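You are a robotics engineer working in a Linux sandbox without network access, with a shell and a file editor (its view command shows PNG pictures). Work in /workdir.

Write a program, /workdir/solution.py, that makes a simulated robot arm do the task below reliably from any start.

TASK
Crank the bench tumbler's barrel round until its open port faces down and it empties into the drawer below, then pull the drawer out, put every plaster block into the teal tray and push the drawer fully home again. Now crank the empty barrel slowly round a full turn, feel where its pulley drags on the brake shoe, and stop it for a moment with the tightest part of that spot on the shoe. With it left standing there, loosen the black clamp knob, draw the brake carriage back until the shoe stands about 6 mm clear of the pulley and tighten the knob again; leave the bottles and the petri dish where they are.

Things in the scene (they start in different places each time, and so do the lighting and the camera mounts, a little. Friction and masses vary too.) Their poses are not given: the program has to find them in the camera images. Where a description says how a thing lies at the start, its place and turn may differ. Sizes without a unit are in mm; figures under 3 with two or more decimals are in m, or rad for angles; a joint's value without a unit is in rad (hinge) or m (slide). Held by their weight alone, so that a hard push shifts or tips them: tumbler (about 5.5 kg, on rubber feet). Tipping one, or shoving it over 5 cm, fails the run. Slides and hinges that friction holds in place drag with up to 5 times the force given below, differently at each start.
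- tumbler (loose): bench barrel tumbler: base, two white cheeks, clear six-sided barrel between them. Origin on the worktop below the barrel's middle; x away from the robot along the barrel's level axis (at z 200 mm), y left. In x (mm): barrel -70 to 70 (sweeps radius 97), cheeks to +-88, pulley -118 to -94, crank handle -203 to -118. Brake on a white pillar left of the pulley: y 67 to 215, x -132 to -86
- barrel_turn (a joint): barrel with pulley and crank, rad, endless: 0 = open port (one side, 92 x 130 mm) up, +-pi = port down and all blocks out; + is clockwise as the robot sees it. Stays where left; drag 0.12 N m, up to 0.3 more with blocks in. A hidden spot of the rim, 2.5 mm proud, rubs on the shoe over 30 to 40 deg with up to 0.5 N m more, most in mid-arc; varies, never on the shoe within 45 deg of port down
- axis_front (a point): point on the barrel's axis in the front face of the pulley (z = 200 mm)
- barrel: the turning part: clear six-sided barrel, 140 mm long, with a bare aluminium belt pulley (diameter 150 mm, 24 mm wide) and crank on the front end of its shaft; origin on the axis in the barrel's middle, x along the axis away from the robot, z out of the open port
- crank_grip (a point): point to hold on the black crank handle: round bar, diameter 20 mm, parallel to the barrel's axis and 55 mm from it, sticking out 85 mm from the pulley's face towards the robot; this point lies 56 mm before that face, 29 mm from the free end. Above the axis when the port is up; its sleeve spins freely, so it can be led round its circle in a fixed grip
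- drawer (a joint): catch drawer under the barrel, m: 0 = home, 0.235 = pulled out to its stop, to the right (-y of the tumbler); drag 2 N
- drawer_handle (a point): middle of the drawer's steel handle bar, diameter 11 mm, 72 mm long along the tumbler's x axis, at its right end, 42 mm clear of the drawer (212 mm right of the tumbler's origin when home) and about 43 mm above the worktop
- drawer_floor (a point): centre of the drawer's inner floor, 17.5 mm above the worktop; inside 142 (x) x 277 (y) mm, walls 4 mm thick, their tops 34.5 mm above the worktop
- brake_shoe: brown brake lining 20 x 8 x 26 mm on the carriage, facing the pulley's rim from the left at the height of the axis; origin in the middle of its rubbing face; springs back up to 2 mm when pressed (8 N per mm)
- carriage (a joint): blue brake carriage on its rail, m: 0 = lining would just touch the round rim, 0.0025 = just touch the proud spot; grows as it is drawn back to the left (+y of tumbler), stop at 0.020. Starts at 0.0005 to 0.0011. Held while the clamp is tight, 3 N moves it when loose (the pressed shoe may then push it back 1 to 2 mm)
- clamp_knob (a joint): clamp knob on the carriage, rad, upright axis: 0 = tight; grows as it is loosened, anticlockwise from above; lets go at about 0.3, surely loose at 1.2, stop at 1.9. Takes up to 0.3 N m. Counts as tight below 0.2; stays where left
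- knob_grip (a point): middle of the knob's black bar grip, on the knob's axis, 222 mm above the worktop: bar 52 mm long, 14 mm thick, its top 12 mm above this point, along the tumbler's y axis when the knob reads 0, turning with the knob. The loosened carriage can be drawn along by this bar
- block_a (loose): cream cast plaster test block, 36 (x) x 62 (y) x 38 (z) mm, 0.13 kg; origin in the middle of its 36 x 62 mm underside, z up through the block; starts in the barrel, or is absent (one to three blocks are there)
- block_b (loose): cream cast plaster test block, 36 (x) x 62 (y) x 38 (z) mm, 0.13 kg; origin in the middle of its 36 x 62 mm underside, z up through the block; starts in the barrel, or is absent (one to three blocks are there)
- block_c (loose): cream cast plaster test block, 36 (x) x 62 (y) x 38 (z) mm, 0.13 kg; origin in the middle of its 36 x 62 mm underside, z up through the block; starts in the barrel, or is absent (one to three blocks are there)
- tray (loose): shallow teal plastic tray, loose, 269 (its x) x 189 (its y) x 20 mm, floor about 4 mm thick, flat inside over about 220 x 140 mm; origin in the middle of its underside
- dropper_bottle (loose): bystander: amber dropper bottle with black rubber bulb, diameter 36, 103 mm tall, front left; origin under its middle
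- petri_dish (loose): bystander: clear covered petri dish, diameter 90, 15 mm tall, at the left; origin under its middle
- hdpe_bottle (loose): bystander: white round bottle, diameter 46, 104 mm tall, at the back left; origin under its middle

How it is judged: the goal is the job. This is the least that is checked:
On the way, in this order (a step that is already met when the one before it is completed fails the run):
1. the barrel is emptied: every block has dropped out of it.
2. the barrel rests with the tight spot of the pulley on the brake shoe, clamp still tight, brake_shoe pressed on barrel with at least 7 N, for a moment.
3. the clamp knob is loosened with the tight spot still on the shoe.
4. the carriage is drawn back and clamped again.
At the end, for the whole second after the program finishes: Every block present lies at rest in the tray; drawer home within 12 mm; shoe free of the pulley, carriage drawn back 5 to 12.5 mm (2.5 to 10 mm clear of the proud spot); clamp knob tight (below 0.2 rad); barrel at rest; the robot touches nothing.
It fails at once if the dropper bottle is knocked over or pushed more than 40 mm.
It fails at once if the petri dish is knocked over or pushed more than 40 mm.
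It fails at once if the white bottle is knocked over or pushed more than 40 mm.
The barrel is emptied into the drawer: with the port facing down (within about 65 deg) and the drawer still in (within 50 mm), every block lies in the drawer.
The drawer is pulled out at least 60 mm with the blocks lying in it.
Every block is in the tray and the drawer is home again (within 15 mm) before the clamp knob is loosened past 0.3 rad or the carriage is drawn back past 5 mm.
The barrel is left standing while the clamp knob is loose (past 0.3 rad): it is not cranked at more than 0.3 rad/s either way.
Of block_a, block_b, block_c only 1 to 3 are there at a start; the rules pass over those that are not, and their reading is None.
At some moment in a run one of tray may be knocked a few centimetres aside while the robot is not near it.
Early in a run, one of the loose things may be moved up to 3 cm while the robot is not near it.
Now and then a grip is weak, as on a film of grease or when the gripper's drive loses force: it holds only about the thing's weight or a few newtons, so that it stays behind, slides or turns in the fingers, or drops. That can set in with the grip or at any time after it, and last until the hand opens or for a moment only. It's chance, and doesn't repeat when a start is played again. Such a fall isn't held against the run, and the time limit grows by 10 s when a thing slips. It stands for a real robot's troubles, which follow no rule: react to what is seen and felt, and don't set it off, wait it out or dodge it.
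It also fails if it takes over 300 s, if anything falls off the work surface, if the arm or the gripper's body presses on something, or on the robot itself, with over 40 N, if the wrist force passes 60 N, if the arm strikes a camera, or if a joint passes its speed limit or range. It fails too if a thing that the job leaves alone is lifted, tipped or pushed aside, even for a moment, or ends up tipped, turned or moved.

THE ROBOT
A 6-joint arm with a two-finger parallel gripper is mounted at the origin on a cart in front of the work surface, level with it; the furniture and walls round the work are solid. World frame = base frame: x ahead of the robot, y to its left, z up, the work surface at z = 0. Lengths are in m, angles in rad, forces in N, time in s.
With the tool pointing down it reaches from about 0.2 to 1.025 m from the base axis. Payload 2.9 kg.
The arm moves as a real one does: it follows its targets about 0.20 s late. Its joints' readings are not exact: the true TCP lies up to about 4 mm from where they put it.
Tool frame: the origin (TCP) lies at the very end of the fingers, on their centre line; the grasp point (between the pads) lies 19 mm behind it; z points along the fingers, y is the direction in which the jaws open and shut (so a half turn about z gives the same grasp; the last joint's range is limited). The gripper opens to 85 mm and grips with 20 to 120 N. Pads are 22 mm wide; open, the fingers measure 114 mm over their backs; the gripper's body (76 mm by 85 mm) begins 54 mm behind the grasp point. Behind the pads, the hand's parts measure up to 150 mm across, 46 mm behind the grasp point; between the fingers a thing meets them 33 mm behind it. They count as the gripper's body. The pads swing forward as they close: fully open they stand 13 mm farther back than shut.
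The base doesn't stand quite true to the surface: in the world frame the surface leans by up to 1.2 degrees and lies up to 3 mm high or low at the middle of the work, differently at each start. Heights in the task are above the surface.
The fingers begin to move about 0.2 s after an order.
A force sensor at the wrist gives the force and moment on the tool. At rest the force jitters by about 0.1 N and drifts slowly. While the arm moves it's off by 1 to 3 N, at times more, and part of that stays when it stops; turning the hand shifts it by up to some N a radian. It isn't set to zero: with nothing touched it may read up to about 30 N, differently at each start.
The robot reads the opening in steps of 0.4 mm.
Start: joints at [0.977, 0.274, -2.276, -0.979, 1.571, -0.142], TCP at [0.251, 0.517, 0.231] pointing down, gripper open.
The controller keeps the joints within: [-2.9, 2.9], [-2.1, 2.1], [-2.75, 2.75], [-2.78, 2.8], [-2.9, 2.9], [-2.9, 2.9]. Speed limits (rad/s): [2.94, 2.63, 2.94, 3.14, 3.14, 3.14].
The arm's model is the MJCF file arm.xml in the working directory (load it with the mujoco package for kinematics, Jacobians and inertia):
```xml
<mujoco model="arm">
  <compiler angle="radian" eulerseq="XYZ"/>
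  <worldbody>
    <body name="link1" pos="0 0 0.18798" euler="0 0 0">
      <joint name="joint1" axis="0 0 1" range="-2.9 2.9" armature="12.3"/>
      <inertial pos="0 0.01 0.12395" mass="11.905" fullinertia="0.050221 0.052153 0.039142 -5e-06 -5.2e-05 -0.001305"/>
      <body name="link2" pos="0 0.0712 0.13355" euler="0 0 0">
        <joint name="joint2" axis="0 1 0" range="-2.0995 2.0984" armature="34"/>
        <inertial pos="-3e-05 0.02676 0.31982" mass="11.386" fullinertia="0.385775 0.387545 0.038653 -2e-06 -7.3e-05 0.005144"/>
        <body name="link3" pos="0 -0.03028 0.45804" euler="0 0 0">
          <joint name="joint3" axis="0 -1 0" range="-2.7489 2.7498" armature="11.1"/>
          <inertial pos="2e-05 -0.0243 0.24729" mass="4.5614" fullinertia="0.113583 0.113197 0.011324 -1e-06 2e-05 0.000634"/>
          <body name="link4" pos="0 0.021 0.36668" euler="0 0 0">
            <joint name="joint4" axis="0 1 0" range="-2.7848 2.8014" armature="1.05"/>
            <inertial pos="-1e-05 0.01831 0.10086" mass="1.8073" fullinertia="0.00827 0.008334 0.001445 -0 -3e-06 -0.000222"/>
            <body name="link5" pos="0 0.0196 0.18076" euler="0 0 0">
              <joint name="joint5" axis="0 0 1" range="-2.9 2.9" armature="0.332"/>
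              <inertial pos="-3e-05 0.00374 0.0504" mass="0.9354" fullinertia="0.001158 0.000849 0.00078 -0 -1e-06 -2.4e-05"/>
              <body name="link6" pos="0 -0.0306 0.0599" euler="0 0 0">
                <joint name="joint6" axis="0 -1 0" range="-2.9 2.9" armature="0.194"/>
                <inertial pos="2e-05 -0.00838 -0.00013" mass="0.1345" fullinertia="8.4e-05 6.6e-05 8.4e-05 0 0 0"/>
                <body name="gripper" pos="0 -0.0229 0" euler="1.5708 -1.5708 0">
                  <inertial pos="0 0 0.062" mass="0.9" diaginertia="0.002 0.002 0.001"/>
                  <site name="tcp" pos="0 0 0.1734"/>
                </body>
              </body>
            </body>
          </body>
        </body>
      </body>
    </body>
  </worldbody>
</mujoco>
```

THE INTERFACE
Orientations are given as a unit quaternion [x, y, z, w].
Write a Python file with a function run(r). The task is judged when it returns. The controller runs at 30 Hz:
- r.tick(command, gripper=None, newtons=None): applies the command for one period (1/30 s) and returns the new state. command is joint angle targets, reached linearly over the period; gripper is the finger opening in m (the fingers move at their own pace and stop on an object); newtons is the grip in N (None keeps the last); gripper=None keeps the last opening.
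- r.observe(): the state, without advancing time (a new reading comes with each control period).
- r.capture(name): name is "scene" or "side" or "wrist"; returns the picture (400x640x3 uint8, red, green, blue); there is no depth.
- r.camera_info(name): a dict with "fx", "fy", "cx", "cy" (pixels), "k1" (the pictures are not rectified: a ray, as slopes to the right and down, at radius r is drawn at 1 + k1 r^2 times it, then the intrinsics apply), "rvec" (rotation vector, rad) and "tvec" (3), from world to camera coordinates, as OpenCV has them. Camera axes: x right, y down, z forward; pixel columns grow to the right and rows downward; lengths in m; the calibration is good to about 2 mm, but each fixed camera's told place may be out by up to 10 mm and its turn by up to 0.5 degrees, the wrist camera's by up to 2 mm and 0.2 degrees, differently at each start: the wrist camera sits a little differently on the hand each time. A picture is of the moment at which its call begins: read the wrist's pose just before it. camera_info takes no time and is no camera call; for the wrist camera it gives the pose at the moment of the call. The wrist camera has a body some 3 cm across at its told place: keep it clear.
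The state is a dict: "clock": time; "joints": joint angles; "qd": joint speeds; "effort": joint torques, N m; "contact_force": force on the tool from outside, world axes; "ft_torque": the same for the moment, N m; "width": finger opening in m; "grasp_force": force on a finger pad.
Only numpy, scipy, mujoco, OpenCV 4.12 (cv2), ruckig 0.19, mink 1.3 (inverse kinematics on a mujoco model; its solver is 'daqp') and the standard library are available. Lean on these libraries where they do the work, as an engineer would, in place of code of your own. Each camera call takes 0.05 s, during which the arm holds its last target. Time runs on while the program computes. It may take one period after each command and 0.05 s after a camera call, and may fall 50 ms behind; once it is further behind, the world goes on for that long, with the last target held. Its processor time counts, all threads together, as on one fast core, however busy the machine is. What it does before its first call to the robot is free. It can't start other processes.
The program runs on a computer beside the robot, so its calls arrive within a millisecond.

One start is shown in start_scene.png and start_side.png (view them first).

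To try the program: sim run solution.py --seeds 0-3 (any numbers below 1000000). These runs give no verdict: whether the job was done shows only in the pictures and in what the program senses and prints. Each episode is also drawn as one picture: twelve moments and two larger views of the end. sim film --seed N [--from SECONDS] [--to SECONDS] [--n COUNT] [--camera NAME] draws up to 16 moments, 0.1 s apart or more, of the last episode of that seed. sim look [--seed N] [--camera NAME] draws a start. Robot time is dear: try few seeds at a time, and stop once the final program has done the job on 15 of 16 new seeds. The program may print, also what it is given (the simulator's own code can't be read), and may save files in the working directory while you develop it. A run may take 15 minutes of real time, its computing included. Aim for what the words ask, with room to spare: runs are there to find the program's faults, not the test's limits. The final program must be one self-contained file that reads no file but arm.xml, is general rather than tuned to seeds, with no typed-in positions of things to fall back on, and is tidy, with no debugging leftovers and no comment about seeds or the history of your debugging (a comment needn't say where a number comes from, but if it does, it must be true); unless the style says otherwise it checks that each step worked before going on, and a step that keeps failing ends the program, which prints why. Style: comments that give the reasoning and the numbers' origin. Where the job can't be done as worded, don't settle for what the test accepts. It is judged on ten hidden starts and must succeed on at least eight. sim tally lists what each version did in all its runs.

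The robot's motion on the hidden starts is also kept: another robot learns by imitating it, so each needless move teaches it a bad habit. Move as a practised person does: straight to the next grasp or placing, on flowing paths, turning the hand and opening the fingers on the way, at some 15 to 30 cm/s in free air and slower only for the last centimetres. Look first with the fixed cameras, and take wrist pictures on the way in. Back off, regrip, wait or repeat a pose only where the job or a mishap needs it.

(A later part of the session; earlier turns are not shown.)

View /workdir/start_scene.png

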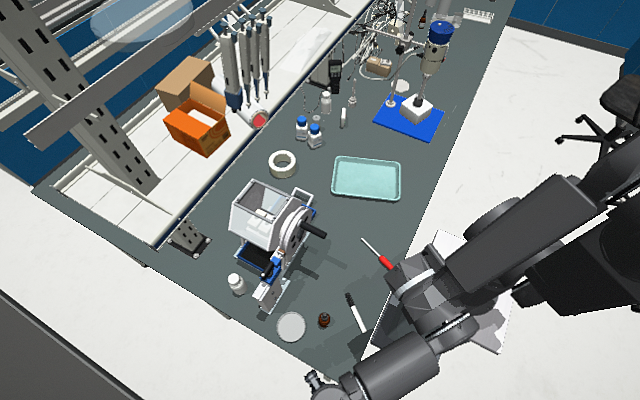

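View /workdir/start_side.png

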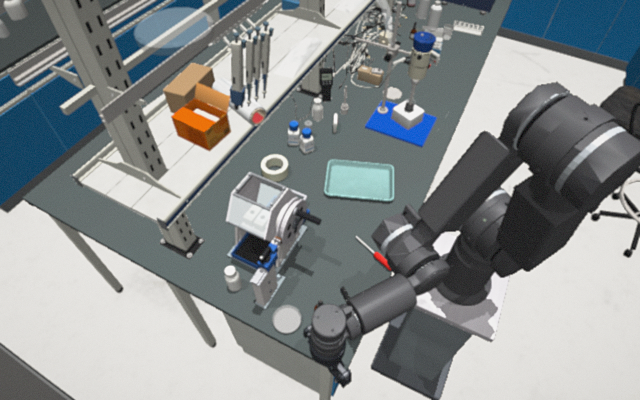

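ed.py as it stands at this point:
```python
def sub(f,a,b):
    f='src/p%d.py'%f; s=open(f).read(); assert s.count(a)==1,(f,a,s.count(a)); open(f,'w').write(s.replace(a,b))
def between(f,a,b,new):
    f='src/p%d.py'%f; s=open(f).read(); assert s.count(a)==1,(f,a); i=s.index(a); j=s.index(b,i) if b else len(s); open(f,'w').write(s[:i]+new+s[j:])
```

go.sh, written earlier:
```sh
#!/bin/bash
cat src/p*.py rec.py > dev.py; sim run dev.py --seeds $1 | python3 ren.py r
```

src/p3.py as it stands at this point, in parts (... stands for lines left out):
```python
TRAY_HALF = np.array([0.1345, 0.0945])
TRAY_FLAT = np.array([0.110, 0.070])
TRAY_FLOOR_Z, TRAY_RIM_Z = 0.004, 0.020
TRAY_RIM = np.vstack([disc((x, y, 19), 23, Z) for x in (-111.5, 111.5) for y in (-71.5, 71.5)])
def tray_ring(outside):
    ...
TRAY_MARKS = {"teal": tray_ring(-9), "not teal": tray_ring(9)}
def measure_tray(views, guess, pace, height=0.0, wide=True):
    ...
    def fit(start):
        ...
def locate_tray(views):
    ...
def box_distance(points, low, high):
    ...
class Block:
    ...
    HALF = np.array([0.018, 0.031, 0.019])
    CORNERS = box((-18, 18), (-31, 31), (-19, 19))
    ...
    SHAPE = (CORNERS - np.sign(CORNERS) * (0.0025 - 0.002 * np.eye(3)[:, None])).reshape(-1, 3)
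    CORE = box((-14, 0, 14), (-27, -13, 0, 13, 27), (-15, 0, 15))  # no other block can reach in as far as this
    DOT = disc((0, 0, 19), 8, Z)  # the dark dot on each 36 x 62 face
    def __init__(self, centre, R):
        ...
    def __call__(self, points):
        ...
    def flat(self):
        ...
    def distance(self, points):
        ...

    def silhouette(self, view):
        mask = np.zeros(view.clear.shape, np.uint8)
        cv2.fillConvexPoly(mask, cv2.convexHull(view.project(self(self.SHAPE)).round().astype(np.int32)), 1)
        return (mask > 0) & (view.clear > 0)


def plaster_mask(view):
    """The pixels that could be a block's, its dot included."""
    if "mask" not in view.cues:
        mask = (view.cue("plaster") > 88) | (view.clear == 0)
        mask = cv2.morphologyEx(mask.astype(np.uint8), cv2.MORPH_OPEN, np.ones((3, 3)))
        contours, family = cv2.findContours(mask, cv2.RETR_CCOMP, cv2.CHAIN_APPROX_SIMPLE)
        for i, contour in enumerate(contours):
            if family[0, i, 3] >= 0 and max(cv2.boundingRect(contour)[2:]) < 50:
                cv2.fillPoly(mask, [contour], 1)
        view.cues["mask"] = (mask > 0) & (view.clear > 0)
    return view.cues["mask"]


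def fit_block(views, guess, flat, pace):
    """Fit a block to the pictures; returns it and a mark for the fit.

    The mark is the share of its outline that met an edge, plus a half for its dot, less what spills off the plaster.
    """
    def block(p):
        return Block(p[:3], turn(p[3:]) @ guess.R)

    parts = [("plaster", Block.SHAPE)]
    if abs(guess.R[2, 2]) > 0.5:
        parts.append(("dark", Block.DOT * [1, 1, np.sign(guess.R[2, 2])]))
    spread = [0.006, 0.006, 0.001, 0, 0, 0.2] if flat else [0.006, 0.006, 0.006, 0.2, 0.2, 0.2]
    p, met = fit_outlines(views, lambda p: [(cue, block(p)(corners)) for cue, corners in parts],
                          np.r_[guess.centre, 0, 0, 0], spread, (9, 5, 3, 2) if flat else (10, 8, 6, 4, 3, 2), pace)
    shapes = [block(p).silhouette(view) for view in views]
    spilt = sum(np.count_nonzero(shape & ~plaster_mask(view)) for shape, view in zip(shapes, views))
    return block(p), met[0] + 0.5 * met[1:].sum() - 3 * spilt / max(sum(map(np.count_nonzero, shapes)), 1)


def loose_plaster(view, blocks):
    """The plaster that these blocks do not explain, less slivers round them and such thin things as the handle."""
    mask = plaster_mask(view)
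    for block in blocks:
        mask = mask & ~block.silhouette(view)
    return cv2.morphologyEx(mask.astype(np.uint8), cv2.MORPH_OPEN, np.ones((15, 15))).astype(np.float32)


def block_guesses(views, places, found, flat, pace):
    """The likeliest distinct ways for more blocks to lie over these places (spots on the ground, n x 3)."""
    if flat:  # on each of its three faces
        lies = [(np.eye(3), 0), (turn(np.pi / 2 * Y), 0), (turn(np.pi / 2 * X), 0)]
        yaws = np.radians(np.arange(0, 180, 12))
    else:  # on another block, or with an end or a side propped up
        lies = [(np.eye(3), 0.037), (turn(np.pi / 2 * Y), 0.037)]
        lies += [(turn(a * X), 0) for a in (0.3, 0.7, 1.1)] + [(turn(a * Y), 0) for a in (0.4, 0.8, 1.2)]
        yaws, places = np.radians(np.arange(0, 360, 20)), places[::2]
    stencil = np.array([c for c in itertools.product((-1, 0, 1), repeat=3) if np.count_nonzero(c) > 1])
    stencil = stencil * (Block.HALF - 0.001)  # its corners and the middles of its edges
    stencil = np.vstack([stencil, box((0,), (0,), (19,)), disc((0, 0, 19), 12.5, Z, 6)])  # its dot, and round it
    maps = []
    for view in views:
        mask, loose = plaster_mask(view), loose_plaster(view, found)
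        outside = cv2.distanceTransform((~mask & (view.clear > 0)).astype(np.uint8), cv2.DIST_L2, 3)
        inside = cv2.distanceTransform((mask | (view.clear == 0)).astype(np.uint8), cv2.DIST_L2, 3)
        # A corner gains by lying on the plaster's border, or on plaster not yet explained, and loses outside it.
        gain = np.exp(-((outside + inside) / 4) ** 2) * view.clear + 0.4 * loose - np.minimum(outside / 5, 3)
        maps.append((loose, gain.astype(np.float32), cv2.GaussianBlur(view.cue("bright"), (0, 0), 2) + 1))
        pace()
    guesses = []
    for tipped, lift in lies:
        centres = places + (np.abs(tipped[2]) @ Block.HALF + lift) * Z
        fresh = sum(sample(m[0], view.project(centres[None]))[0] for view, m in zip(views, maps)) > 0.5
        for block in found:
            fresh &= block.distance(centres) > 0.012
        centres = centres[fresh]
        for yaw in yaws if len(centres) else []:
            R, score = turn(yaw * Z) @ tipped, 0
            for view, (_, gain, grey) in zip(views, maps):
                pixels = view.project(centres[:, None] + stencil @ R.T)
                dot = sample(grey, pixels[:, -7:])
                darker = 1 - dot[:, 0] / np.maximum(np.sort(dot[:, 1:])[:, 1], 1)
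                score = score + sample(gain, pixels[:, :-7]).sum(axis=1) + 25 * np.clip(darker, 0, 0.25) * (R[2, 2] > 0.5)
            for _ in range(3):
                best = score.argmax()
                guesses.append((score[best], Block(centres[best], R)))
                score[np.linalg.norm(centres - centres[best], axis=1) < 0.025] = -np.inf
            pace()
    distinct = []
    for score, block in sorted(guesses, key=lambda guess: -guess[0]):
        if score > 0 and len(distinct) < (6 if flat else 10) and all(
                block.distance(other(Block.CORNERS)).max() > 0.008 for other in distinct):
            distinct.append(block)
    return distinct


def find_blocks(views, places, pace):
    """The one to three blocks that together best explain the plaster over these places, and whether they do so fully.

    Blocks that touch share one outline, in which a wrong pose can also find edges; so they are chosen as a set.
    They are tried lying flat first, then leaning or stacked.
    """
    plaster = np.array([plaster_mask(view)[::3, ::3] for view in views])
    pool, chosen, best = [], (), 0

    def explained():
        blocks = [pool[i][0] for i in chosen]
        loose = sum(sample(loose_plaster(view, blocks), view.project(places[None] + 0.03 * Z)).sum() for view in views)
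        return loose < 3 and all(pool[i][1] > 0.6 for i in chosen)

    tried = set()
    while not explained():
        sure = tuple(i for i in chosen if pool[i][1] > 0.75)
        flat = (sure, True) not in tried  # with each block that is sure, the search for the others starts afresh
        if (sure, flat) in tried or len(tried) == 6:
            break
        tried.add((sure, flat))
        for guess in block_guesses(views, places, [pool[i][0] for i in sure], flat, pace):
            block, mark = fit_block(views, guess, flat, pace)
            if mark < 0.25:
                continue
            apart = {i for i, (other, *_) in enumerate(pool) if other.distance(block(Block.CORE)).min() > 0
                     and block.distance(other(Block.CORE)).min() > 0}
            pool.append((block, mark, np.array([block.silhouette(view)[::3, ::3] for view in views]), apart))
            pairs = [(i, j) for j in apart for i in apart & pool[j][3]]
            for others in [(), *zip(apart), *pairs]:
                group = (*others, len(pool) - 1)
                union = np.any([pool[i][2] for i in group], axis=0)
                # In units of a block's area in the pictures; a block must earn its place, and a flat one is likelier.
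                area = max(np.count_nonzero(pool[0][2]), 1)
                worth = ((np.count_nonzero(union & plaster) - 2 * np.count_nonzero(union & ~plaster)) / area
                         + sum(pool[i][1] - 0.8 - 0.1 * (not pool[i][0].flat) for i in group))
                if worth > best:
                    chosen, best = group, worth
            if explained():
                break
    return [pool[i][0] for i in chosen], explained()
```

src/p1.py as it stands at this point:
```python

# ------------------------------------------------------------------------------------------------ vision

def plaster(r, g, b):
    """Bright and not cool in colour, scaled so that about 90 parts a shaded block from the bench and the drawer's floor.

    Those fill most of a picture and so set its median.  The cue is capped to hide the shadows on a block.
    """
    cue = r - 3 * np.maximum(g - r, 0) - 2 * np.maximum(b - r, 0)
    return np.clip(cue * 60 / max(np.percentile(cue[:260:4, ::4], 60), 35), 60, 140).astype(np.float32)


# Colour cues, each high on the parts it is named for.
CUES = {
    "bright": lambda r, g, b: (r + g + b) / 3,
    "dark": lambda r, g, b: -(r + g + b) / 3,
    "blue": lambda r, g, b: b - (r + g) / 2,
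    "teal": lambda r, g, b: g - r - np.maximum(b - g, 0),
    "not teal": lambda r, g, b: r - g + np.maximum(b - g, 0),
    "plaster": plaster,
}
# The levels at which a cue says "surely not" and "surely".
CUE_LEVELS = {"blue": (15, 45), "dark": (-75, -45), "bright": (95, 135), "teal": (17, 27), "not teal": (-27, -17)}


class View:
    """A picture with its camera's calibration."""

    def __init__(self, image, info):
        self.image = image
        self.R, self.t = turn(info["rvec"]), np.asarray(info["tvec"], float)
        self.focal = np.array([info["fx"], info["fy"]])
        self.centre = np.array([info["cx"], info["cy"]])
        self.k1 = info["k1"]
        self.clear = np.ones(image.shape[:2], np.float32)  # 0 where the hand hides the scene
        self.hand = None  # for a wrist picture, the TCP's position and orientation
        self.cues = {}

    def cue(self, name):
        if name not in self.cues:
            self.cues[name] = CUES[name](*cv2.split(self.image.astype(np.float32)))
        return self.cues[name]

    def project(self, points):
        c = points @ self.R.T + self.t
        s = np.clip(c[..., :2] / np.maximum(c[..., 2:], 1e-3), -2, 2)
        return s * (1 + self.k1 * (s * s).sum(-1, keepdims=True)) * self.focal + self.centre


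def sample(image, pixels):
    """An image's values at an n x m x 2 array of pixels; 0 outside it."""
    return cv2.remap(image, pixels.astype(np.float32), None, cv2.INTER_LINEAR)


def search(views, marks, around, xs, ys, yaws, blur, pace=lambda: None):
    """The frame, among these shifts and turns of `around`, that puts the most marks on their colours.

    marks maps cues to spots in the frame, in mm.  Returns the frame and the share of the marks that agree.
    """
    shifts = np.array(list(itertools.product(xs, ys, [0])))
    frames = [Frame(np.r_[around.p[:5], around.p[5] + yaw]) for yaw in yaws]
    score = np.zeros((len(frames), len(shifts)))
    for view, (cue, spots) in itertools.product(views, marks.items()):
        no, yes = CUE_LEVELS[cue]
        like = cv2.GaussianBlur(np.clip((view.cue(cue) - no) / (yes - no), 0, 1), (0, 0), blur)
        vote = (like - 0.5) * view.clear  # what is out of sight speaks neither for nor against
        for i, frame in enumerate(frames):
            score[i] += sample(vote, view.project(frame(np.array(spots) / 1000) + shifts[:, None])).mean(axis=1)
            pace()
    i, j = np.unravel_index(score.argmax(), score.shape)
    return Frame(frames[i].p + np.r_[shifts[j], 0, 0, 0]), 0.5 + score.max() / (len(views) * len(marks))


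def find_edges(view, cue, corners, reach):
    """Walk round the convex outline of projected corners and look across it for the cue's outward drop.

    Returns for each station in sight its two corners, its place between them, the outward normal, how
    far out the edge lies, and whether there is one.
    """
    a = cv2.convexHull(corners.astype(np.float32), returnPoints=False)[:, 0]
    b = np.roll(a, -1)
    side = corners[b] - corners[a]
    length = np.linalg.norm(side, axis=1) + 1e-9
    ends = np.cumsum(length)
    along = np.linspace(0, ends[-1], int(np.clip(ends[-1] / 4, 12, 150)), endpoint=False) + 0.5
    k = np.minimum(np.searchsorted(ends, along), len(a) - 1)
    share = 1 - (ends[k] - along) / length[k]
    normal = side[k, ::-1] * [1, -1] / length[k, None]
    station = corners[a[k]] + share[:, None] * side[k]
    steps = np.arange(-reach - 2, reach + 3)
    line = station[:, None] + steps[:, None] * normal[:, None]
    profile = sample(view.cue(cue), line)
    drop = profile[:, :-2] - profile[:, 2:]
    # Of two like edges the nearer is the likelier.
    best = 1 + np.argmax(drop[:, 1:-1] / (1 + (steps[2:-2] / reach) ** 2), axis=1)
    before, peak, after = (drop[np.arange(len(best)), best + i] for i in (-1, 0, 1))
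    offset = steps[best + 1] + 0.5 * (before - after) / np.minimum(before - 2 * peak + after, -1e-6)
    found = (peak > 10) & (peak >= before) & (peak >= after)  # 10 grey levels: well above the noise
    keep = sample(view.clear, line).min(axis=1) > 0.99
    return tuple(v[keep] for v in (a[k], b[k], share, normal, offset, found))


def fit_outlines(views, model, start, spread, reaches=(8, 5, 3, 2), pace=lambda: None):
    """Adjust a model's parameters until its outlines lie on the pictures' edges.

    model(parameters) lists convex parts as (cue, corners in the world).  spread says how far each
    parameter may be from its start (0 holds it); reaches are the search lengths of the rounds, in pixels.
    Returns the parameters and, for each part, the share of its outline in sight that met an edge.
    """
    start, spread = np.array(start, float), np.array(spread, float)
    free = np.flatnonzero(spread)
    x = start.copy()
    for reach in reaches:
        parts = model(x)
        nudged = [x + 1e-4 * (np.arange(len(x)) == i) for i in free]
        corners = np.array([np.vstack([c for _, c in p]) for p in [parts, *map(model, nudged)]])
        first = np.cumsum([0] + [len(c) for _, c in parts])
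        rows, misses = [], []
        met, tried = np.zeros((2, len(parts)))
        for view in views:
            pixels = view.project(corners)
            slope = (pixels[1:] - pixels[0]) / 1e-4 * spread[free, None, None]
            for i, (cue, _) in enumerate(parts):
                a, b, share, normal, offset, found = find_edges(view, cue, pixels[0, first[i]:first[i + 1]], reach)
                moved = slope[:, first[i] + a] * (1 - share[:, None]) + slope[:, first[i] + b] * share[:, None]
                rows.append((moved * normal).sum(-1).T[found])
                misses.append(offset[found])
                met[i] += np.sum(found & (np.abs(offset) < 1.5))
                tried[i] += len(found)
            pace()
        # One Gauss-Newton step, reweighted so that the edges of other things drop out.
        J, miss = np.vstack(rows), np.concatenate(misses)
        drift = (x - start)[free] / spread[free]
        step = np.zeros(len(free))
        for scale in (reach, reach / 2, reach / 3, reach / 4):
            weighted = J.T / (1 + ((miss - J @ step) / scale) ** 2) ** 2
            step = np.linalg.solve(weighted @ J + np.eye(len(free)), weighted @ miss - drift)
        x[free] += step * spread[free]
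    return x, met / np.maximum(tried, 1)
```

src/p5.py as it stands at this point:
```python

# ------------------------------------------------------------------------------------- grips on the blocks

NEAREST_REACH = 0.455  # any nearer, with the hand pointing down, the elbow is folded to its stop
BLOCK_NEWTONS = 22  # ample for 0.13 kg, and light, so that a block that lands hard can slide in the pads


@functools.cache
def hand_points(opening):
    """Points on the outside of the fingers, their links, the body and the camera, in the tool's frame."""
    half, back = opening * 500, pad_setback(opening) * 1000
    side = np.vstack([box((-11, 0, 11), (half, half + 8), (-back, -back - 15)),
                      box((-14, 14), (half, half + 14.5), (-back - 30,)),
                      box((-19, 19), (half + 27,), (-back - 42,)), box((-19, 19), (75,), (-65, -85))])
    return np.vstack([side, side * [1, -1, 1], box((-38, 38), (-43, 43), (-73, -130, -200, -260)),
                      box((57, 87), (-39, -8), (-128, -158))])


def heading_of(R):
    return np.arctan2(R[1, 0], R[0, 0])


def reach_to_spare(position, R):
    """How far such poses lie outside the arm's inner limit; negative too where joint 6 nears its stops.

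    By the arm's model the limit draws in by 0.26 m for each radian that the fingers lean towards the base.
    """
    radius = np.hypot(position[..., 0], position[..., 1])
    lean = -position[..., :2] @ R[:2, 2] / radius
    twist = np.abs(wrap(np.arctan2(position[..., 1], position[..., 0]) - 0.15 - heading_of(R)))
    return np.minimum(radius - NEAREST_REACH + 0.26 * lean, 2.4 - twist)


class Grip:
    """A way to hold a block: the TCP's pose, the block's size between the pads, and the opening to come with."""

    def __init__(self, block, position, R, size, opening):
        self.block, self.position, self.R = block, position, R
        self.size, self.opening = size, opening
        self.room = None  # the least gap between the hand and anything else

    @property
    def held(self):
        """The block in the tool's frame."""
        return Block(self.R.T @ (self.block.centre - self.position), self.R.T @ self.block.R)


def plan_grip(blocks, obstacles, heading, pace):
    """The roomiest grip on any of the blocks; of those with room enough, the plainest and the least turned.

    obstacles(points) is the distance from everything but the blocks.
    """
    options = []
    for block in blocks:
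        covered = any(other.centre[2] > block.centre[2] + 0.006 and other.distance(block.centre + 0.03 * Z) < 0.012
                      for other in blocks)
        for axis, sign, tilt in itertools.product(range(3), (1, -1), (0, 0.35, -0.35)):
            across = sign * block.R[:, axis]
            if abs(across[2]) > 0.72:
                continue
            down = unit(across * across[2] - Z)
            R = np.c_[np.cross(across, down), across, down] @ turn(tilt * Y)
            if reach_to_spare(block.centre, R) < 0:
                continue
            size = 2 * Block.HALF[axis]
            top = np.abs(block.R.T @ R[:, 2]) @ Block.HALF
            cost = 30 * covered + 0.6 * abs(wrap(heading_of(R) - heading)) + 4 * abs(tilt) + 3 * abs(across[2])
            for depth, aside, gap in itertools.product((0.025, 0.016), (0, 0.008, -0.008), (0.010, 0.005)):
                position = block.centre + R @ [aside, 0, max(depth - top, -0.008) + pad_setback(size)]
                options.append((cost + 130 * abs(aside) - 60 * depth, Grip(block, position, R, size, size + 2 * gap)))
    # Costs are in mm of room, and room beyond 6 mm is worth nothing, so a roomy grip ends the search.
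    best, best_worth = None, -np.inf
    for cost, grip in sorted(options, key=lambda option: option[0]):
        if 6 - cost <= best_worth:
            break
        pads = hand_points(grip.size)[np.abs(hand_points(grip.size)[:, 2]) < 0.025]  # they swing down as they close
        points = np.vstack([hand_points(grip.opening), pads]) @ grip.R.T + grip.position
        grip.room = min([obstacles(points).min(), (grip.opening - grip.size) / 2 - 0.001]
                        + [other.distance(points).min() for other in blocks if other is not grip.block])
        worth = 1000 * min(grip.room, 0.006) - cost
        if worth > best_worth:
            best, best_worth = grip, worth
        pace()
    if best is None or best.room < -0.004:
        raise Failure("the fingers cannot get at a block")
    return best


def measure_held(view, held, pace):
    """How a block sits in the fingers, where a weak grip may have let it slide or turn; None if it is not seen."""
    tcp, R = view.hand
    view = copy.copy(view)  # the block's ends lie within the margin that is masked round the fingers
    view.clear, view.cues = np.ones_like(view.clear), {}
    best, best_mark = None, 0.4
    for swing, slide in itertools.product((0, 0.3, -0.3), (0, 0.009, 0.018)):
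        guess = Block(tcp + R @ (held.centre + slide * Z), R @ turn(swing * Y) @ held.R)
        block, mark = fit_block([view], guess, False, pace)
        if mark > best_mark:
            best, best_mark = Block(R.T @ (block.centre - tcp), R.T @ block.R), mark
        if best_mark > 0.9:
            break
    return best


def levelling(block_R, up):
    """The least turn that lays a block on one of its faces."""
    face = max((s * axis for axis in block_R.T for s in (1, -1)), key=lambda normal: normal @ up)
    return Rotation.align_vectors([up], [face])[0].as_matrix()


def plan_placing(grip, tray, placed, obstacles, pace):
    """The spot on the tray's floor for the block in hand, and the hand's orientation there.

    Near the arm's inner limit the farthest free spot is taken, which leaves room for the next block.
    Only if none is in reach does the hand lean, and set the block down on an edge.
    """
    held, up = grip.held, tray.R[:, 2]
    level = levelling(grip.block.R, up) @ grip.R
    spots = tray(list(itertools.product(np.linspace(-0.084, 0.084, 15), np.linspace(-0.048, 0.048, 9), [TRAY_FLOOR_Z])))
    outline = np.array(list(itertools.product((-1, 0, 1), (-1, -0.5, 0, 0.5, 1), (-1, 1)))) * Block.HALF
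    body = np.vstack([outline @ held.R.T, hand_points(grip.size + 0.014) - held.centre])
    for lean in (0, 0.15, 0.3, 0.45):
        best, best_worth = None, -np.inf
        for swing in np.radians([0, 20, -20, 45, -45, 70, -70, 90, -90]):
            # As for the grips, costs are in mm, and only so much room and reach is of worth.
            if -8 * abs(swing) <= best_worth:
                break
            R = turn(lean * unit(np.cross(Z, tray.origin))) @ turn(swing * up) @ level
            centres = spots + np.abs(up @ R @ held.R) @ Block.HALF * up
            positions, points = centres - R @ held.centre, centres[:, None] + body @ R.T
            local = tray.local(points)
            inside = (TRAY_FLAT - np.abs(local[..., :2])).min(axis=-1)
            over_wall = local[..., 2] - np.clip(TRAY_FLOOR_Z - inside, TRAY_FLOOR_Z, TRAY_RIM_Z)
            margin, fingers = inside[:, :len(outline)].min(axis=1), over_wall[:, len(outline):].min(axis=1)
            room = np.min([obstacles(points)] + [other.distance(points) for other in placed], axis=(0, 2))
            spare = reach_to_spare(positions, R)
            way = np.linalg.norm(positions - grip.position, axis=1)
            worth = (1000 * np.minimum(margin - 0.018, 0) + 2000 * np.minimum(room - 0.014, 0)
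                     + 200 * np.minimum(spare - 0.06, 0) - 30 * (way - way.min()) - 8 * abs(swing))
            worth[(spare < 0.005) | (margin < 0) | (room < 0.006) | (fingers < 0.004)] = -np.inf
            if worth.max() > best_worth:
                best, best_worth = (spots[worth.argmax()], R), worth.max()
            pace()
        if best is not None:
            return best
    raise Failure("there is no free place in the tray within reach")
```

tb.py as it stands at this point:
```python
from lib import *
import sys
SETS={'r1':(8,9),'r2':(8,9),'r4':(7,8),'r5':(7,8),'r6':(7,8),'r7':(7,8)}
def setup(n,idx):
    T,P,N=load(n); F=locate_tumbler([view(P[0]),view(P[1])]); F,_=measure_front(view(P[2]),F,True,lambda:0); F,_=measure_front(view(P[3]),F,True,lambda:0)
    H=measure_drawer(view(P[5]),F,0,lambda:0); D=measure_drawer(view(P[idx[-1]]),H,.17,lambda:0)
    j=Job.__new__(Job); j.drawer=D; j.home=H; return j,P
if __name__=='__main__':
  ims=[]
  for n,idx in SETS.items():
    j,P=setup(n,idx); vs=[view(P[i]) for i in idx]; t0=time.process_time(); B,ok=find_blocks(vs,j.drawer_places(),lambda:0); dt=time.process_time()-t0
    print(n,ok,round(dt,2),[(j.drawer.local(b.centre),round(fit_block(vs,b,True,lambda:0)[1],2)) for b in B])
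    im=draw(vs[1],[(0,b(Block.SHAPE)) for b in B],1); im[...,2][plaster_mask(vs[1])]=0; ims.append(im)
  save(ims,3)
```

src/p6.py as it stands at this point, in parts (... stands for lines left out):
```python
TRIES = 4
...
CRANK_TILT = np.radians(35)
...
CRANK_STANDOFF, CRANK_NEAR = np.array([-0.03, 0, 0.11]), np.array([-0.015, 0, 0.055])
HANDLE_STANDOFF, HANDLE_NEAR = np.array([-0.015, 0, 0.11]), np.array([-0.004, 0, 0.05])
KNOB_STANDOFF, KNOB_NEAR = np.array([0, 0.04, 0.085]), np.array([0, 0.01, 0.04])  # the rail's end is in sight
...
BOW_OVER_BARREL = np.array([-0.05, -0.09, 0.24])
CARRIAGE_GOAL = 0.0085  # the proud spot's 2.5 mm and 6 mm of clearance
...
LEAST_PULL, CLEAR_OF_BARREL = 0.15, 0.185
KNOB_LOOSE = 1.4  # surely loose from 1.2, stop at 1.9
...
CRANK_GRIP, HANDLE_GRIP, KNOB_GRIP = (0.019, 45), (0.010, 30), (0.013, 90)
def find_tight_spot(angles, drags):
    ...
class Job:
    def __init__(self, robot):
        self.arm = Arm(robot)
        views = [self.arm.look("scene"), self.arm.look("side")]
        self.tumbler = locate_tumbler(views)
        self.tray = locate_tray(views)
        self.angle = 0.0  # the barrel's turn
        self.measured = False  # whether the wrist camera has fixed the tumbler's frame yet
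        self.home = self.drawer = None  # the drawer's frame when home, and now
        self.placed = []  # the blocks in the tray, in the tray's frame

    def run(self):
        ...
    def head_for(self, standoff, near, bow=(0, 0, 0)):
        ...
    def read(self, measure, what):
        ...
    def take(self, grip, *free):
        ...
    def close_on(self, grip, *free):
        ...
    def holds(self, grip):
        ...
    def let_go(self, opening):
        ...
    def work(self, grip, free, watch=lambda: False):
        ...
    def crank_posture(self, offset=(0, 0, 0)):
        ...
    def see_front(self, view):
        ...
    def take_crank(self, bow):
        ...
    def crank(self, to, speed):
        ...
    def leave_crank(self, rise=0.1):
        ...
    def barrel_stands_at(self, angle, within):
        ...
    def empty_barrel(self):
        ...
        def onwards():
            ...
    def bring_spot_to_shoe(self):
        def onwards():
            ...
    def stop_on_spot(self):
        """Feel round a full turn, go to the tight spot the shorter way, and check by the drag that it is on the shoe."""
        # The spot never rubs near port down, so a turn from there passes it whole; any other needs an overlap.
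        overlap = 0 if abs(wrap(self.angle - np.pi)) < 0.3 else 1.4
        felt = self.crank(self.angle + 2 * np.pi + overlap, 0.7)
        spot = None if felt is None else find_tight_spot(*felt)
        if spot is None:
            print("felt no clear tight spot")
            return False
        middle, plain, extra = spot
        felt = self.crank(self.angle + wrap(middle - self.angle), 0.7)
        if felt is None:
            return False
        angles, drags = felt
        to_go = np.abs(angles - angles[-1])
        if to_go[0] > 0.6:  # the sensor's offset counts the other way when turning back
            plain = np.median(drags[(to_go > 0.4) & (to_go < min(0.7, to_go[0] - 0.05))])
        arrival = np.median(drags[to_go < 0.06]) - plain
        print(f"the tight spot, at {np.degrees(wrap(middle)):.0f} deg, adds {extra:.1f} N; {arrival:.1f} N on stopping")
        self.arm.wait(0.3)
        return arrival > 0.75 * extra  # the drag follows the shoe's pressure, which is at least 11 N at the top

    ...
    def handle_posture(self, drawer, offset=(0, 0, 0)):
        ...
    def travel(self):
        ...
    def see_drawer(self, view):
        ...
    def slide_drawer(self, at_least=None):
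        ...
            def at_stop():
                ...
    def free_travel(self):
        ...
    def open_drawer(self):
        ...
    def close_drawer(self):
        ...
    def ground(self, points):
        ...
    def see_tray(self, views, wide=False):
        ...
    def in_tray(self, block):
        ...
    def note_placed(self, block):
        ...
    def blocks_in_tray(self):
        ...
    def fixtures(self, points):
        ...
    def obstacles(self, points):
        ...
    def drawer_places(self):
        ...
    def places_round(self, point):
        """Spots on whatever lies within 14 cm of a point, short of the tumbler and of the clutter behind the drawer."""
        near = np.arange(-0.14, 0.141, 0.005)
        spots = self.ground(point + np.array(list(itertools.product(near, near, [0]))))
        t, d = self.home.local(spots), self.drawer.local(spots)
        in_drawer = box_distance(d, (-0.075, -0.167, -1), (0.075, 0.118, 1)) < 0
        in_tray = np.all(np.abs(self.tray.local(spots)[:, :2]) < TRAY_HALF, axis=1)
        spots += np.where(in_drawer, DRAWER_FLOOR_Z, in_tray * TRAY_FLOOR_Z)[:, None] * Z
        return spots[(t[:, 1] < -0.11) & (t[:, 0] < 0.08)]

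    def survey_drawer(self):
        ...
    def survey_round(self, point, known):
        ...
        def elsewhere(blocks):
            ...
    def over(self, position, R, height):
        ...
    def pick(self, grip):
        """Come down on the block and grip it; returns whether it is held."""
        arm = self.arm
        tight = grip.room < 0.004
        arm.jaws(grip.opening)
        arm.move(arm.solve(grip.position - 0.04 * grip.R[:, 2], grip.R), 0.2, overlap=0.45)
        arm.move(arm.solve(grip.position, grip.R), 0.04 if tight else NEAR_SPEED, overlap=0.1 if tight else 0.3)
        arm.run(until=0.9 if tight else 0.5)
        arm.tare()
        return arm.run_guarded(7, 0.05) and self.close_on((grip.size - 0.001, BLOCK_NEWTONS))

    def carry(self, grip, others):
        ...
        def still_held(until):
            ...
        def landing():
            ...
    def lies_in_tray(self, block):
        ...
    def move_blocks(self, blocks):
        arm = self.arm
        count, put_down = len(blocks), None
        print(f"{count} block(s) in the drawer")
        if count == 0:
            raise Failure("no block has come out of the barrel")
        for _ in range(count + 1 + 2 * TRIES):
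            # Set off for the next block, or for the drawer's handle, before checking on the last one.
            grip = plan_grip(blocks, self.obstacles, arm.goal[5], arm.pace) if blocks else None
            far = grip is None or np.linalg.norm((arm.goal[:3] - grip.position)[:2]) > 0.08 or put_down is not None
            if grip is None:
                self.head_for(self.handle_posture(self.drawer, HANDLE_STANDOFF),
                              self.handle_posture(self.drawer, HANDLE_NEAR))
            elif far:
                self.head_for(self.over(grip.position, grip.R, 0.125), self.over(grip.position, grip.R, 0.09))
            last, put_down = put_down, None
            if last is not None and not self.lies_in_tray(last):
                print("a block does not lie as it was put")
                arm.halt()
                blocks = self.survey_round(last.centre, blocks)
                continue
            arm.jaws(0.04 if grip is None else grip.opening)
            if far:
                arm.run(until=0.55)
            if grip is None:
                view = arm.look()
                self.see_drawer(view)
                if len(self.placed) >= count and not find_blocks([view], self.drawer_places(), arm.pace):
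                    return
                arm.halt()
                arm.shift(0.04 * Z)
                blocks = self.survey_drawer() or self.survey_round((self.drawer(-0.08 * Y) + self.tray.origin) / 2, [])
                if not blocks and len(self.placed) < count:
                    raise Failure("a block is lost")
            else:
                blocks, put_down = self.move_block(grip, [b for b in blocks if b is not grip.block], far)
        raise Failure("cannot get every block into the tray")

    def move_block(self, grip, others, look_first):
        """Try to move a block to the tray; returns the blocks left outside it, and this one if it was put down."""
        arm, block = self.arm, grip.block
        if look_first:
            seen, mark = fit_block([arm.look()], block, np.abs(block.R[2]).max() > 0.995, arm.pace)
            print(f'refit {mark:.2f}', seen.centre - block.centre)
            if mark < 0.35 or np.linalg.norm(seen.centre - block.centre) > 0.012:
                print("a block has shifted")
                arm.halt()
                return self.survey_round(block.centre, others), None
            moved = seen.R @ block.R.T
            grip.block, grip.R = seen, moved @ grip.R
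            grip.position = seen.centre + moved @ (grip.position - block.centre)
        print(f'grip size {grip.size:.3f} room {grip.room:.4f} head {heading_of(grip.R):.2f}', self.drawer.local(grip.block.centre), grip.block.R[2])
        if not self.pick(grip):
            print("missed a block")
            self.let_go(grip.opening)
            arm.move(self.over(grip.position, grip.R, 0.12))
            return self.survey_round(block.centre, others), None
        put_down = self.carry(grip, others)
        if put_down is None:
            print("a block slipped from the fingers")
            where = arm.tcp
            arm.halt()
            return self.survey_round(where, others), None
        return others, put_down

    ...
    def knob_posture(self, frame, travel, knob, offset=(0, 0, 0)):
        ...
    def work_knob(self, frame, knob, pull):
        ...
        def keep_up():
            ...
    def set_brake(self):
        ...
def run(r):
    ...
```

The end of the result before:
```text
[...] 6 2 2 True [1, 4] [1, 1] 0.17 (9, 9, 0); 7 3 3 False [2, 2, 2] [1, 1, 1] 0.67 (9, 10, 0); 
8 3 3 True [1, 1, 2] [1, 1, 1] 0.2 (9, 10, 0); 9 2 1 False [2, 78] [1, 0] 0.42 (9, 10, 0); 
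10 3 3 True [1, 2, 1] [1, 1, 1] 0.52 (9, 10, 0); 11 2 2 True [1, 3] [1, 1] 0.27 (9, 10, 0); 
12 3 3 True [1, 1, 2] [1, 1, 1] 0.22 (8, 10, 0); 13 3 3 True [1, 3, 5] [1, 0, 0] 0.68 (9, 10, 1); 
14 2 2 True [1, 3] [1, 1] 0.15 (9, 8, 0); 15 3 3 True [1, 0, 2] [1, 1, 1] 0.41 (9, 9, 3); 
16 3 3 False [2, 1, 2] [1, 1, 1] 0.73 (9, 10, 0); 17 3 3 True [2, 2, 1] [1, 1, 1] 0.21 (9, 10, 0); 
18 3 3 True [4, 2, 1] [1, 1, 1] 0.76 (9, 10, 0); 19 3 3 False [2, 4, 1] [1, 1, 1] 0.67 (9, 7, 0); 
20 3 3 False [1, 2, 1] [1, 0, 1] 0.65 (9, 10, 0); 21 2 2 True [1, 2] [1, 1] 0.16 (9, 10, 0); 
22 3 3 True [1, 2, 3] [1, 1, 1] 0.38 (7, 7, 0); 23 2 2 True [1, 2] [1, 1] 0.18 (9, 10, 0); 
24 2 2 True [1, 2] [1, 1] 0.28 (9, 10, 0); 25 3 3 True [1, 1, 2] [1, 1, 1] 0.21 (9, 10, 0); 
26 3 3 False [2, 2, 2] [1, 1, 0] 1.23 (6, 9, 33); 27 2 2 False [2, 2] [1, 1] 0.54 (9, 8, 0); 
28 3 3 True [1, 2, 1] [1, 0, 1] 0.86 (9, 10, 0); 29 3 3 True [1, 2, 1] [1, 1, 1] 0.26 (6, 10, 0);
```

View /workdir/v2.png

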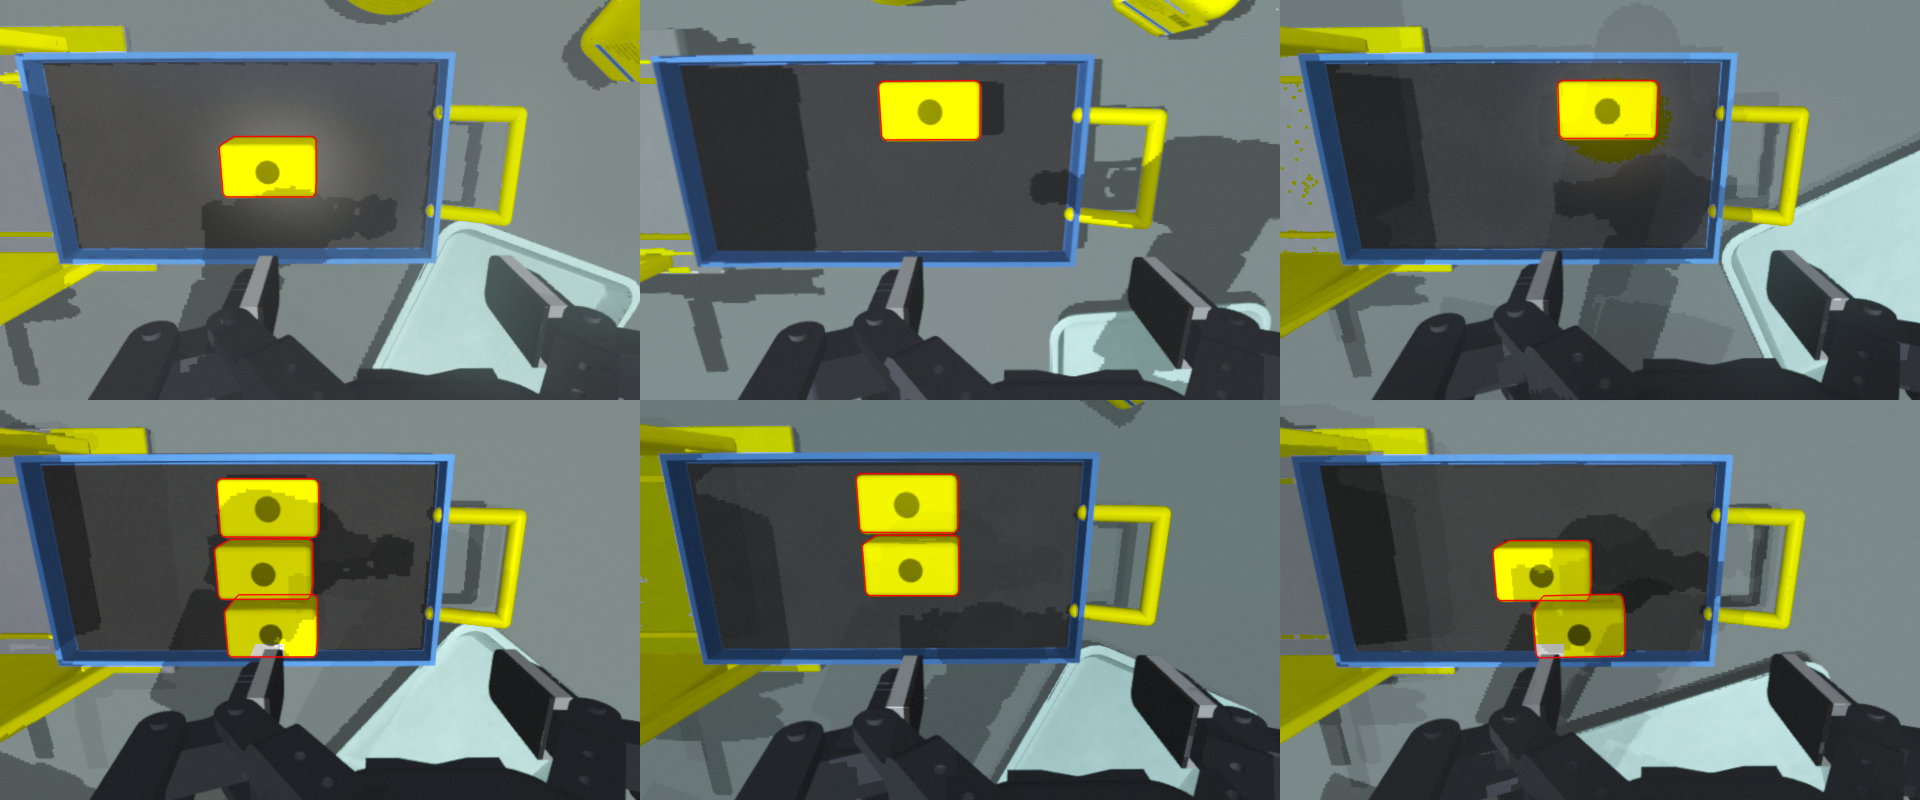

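```bash
cd /workdir && python3 - <<'E'
from ed import *
between(3,'def plaster_mask(','def fit_block(','''def plaster_mask(view, sure):
    """The pixels that surely are a block's, or those that may be; its dot is included.

    Between the two lie both a block's shaded sides and the glare on the drawer's floor.
    """
    if sure not in view.masks:
        mask = (view.cue("plaster") > (115 if sure else 85)) | (view.clear == 0)
        mask = cv2.morphologyEx(mask.astype(np.uint8), cv2.MORPH_OPEN, np.ones((3, 3)))
        contours, family = cv2.findContours(mask, cv2.RETR_CCOMP, cv2.CHAIN_APPROX_SIMPLE)
        for i, contour in enumerate(contours):
            if family[0, i, 3] >= 0 and max(cv2.boundingRect(contour)[2:]) < 55:
                cv2.fillPoly(mask, [contour], 1)
        view.masks[sure] = mask > 0
    return view.masks[sure] & (view.clear > 0)


''')
sub(1,'        self.cues = {}\n','        self.cues, self.masks = {}, {}\n')
sub(1,'about 90 parts','about 100 parts')
sub(5,'view.clear, view.cues = np.ones_like(view.clear), {}','view.clear, view.masks = np.ones_like(view.clear), {}')
sub(3,'shape & ~plaster_mask(view))','shape & ~plaster_mask(view, False))')
sub(3,'''    mask = plaster_mask(view)
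    for block''','''    mask = plaster_mask(view, True)
    for block''')
sub(3,'''        mask, loose = plaster_mask(view), loose_plaster(view, found)
        outside = cv2.distanceTransform((~mask & (view.clear > 0)).astype(np.uint8), cv2.DIST_L2, 3)
        inside = cv2.distanceTransform((mask | (view.clear == 0)).astype(np.uint8), cv2.DIST_L2, 3)
''','''        loose, hidden = loose_plaster(view, found), view.clear == 0
        outside = cv2.distanceTransform((~plaster_mask(view, False) & ~hidden).astype(np.uint8), cv2.DIST_L2, 3)
        inside = cv2.distanceTransform((plaster_mask(view, True) | hidden).astype(np.uint8), cv2.DIST_L2, 3)
''')
sub(3,'''    plaster = np.array([plaster_mask(view)[::3, ::3] for view in views])
''','''    surely, maybe = (np.array([plaster_mask(view, sure)[::3, ::3] for view in views]) for sure in (True, False))
''')
sub(3,'np.count_nonzero(union & plaster) - 2 * np.count_nonzero(union & ~plaster)','np.count_nonzero(union & surely) - 2 * np.count_nonzero(union & ~maybe)')
sub(3,'len(distinct) < (6 if flat else 10) and','len(distinct) < 10 and')
E
sed -i 's/plaster_mask(vs\[1\])/plaster_mask(vs[1],True)/' tb.py; sed -i 's/v.cues={}/v.cues={}; v.masks={}/' syn.py
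python3 tb.py; python3 syn.py | sort -n | awk '{printf "%s; ", $0} NR%2==0{print ""}'; grep -n "find_blocks" src/*.py
```

```text
r1 True 0.1 [(array([ 0.0008, -0.0465,  0.036 ]), np.float64(1.22))]
r2 True 0.08 [(array([ 0.0405, -0.063 ,  0.0376]), np.float64(1.04))]
r4 True 0.1 [(array([ 0.0396, -0.0835,  0.0365]), np.float64(0.98))]
r5 True 0.35 [(array([ 0.0005, -0.0442,  0.0356]), np.float64(1.09)), (array([ 0.0415, -0.049 ,  0.0363]), np.float64(1.18)), (array([-0.0409, -0.0476,  0.0363]), np.float64(0.84))]
r6 True 0.14 [(array([ 0.0432, -0.0455,  0.0373]), np.float64(1.12)), (array([ 0.0018, -0.0458,  0.0365]), np.float64(1.1))]
r7 True 0.16 [(array([ 0.0001, -0.0444,  0.0363]), np.float64(1.13)), (array([-0.0405, -0.068 ,  0.0364]), np.float64(0.95))]
0 3 3 True [1, 5, 1] [1, 0, 1] 0.52 (9, 8, 3); 1 2 2 False [2, 2] [1, 1] 0.52 (9, 10, 0); 
2 3 3 False [1, 2, 1] [1, 1, 1] 0.71 (7, 8, 0); 3 3 3 False [2, 1, 2] [1, 1, 1] 0.8 (9, 10, 0); 
4 3 3 True [2, 1, 2] [1, 1, 1] 0.22 (9, 10, 0); 5 3 3 False [1, 2, 3] [1, 1, 0] 1.2 (9, 10, 0); 
6 2 2 True [1, 4] [1, 1] 0.2 (9, 9, 0); 7 3 3 False [2, 2, 2] [1, 1, 1] 0.83 (9, 10, 0); 
8 3 3 True [1, 1, 2] [1, 1, 1] 0.19 (9, 10, 0); 9 2 1 False [2, 78] [1, 0] 0.47 (9, 10, 0); 
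10 3 3 True [1, 2, 1] [1, 1, 1] 0.65 (9, 10, 0); 11 2 2 False [2, 3] [1, 1] 0.61 (9, 8, 0); 
12 3 3 True [1, 1, 2] [1, 1, 1] 0.22 (8, 10, 0); 13 3 3 True [1, 3, 5] [1, 0, 0] 0.82 (9, 10, 1); 
14 2 2 True [1, 3] [1, 1] 0.18 (9, 8, 0); 15 3 3 True [1, 0, 2] [1, 1, 1] 0.56 (9, 9, 3); 
16 3 3 False [2, 1, 2] [1, 1, 1] 0.92 (9, 10, 0); 17 3 3 True [2, 2, 1] [1, 1, 1] 0.23 (9, 10, 0); 
18 3 3 True [4, 2, 1] [1, 1, 1] 0.67 (9, 10, 0); 19 3 3 False [2, 4, 1] [1, 1, 1] 0.63 (9, 7, 0); 
20 3 3 True [1, 2, 1] [1, 0, 1] 0.65 (9, 10, 0); 21 2 2 True [1, 2] [1, 1] 0.37 (9, 10, 0); 
22 3 3 True [1, 2, 3] [1, 1, 1] 0.42 (7, 7, 0); 23 2 2 True [1, 2] [1, 1] 0.14 (9, 10, 0); 
24 2 2 True [1, 2] [1, 1] 0.21 (9, 10, 0); 25 3 3 True [1, 1, 2] [1, 1, 1] 0.24 (9, 10, 0); 
26 3 3 False [2, 2, 2] [1, 1, 0] 1.25 (6, 9, 33); 27 2 2 False [2, 2] [1, 1] 0.49 (9, 8, 0); 
28 3 3 True [1, 5, 1] [1, 0, 1] 0.96 (9, 8, 4); 29 3 3 True [1, 2, 1] [1, 1, 1] 0.2 (6, 10, 0); 
src/p3.py:176:def find_blocks(views, places, pace):
src/p6.py:444:        return find_blocks(views, self.drawer_places(), arm.pace)
src/p6.py:460:        seen = find_blocks(views, self.places_round(point), arm.pace)
src/p6.py:591:                if len(self.placed) >= count and not find_blocks([view], self.drawer_places(), arm.pace):
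```

```bash
cd /workdir && python3 - <<'E'
from ed import *
sub(3,'if mark < 0.25:','if mark < 0.4:')
sub(6,'''        return find_blocks(views, self.drawer_places(), arm.pace)
''','''        blocks, self.sure = find_blocks(views, self.drawer_places(), arm.pace)
        return blocks
''')
sub(6,'seen = find_blocks(views, self.places_round(point), arm.pace)','seen, self.sure = find_blocks(views, self.places_round(point), arm.pace)')
sub(6,'''        self.placed = []  # the blocks in the tray, in the tray's frame
''','''        self.placed = []  # the blocks in the tray, in the tray's frame
        self.sure = True  # whether the blocks last found explain all the plaster that was seen
''')
sub(6,'''        tight = grip.room < 0.004
''','''        tight = grip.room < 0.004 or not self.sure  # a fingertip that lands on a block at 25 mm/s gives about 30 N
''')
sub(6,'''        arm.move(arm.solve(grip.position - 0.04 * grip.R[:, 2], grip.R), 0.2, overlap=0.45)
        arm.move(arm.solve(grip.position, grip.R), 0.04 if tight else NEAR_SPEED, overlap=0.1 if tight else 0.3)
        arm.run(until=0.9 if tight else 0.5)
''','''        arm.move(arm.solve(grip.position - 0.044 * grip.R[:, 2], grip.R), 0.2, overlap=0.45)
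        arm.move(arm.solve(grip.position, grip.R), 0.025 if tight else NEAR_SPEED, overlap=0.1 if tight else 0.3)
        arm.run(until=1.6 if tight else 0.5)
''')
sub(6,'return spots[(t[:, 1] < -0.11) & (t[:, 0] < 0.08)]','return spots[(t[:, 1] < -0.11) & (in_drawer | (t[:, 0] < 0.02))]')
between(6,'''        count, put_down = len(blocks), None''','''            # Set off for the next''','''        print(f"{len(blocks)} block(s) in the drawer")
        if not blocks:
            raise Failure("no block has come out of the barrel")
        count, put_down = len(blocks) if self.sure else 1, None
        for _ in range(4 + 2 * TRIES):
''')
between(6,'''                if len(self.placed) >= count and not find_blocks(''','''            else:
                blocks, put_down = self.move_block''','''                if len(self.placed) >= count and self.sure and not find_blocks([view], self.drawer_places(), arm.pace)[0]:
                    return
                arm.halt()
                arm.shift(0.04 * Z)
                blocks = self.survey_drawer()
                if not blocks and len(self.placed) < count:
                    blocks = self.survey_round((self.drawer(-0.08 * Y) + self.tray.origin) / 2, [])
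                    if not blocks and len(self.placed) < count:
                        raise Failure("a block is lost")
                self.sure = self.sure or not blocks
''')
sub(6,"fit_block([arm.look()], block, np.abs(block.R[2]).max() > 0.995, arm.pace)","fit_block([arm.look()], block, block.flat, arm.pace)")
sub(6,'''        felt = self.crank(self.angle + wrap(middle - self.angle), 0.7)
''','''        # The fingers flex, so the barrel trails the hand by 0.02 rad; turning back, that counts twice.
        way = wrap(middle - self.angle)
        felt = self.crank(self.angle + way - 0.04 * (way < 0), 0.7)
''')
E
time ./go.sh 5-6
```

```text
seed 5: ran (78.44 s, 0.26 s of it while the program computed)
  peaks (forces smoothed over 0.04 s; joint_speed as a share of its limit): {'wrist_N': 37.56, 'joint_speed': 0.55}
  printed:
    11.7 barrel stands at 3.109, wanted 3.142
    20.5 3 block(s) in the drawer
    20.5 grip size 0.062 room 0.0090 head -0.02 [ 0.0007 -0.0442  0.0355] [0. 0. 1.]
    24.4 tray moved [ 0.001  -0.0008  0.0008  0.      0.     -0.0043]
    24.4 held (array([-0.0014,  0.0012,  0.001 ]), array([ 0.0153, -0.0158,  0.0052]))
    26.6 placed 1.39 [-0.0484 -0.0127  0.0225] [ 0.0008  0.0003 -0.0007]
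    27.1 refit 1.40 [-0.0008 -0.0007  0.0002]
    27.1 grip size 0.062 room 0.0090 head -0.01 [-0.0416 -0.0471  0.0364] [0. 0. 1.]
    30.7 tray moved [ 0.0063 -0.0045  0.0007  0.      0.     -0.0107]
    30.7 held (array([-0.0004,  0.0011,  0.0013]), array([ 0.0105, -0.0177,  0.0045]))
    33.0 placed 1.44 [-0.0003  0.0123  0.0224] [ 0.0001 -0.0004 -0.0007]
    33.9 refit 1.37 [-0.0003 -0.0001  0.001 ]
    33.9 grip size 0.062 room 0.0090 head -0.03 [ 0.0417 -0.0471  0.0376] [0. 0. 1.]
    37.4 tray moved [-0.0006  0.003  -0.      0.      0.     -0.0006]
    37.4 held (array([-0.0002,  0.0015,  0.0057]), array([-0.01  ,  0.0143, -0.0032]))
    39.6 placed 1.19 [ 0.0356 -0.0376  0.0233] [0.0013 0.0009 0.0003]
    45.2 the drawer is -2.0 mm from home
    65.7 the tight spot, at 25 deg, adds 9.4 N; 9.4 N on stopping
    67.2 barrel stands at 6.721, wanted 6.678
    70.2 the carriage is at 0.8 mm, the knob at 0.00 rad
    77.1 the carriage is at 7.7 mm, the knob at -0.01 rad
    77.1 done
seed 6: ran (80.92 s, 0.18 s of it while the program computed)
  peaks (forces smoothed over 0.04 s; joint_speed as a share of its limit): {'wrist_N': 41.3, 'joint_speed': 0.54}
  printed:
    11.5 barrel stands at 3.096, wanted 3.142
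    19.8 2 block(s) in the drawer
    20.5 refit 1.07 [-0.0006  0.001   0.0008]
    20.5 grip size 0.062 room 0.0090 head 0.00 [ 0.0425 -0.0415  0.0381] [0. 0. 1.]
    24.1 tray moved [ 0.0009 -0.      0.0006  0.      0.     -0.0079]
    24.1 held (array([-0.001 ,  0.0014,  0.0036]), array([ 0.0062, -0.0242,  0.001 ]))
    26.2 placed 1.19 [0.0603 0.0113 0.0228] [-0.0001 -0.0007 -0.0002]
    27.0 refit 1.24 [-0.0003 -0.0001  0.0016]
    27.0 grip size 0.062 room 0.0090 head -0.00 [ 0.0016 -0.0471  0.0387] [0. 0. 1.]
    29.1 a block slipped from the fingers
    32.1 survey [(array([ 0.0019, -0.0507,  0.0388]), array([0., 0., 1.]), np.False_), (array([-0.1615, -0.2182,  0.021 ]), array([-0.0353, -0.0109,  0.9993]), np.True_)]
    32.1 grip size 0.062 room 0.0090 head -0.01 [ 0.0019 -0.0507  0.0388] [0. 0. 1.]
    37.8 tray moved [ 0.0006 -0.0013  0.001   0.      0.     -0.0024]
    37.8 held (array([-0.002 ,  0.0016,  0.0041]), array([-0.0005, -0.0252, -0.0065]))
    39.9 placed 1.35 [ 0.0121 -0.0125  0.022 ] [-0.0002 -0.0005 -0.0009]
    48.0 the drawer is -1.1 mm from home
    68.3 the tight spot, at -32 deg, adds 10.8 N; 10.4 N on stopping
    69.8 barrel stands at 11.972, wanted 12.012
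    72.7 the carriage is at 0.8 mm, the knob at 0.00 rad
    79.6 the carriage is at 7.5 mm, the knob at -0.01 rad
    79.6 done
seed 5 drawn, picture: /workdir/pics/film_33_5.png
seed 6 drawn, picture: /workdir/pics/film_33_6.png
2 run

real	3m8.479s
user	0m0.064s
sys	0m0.018s
```

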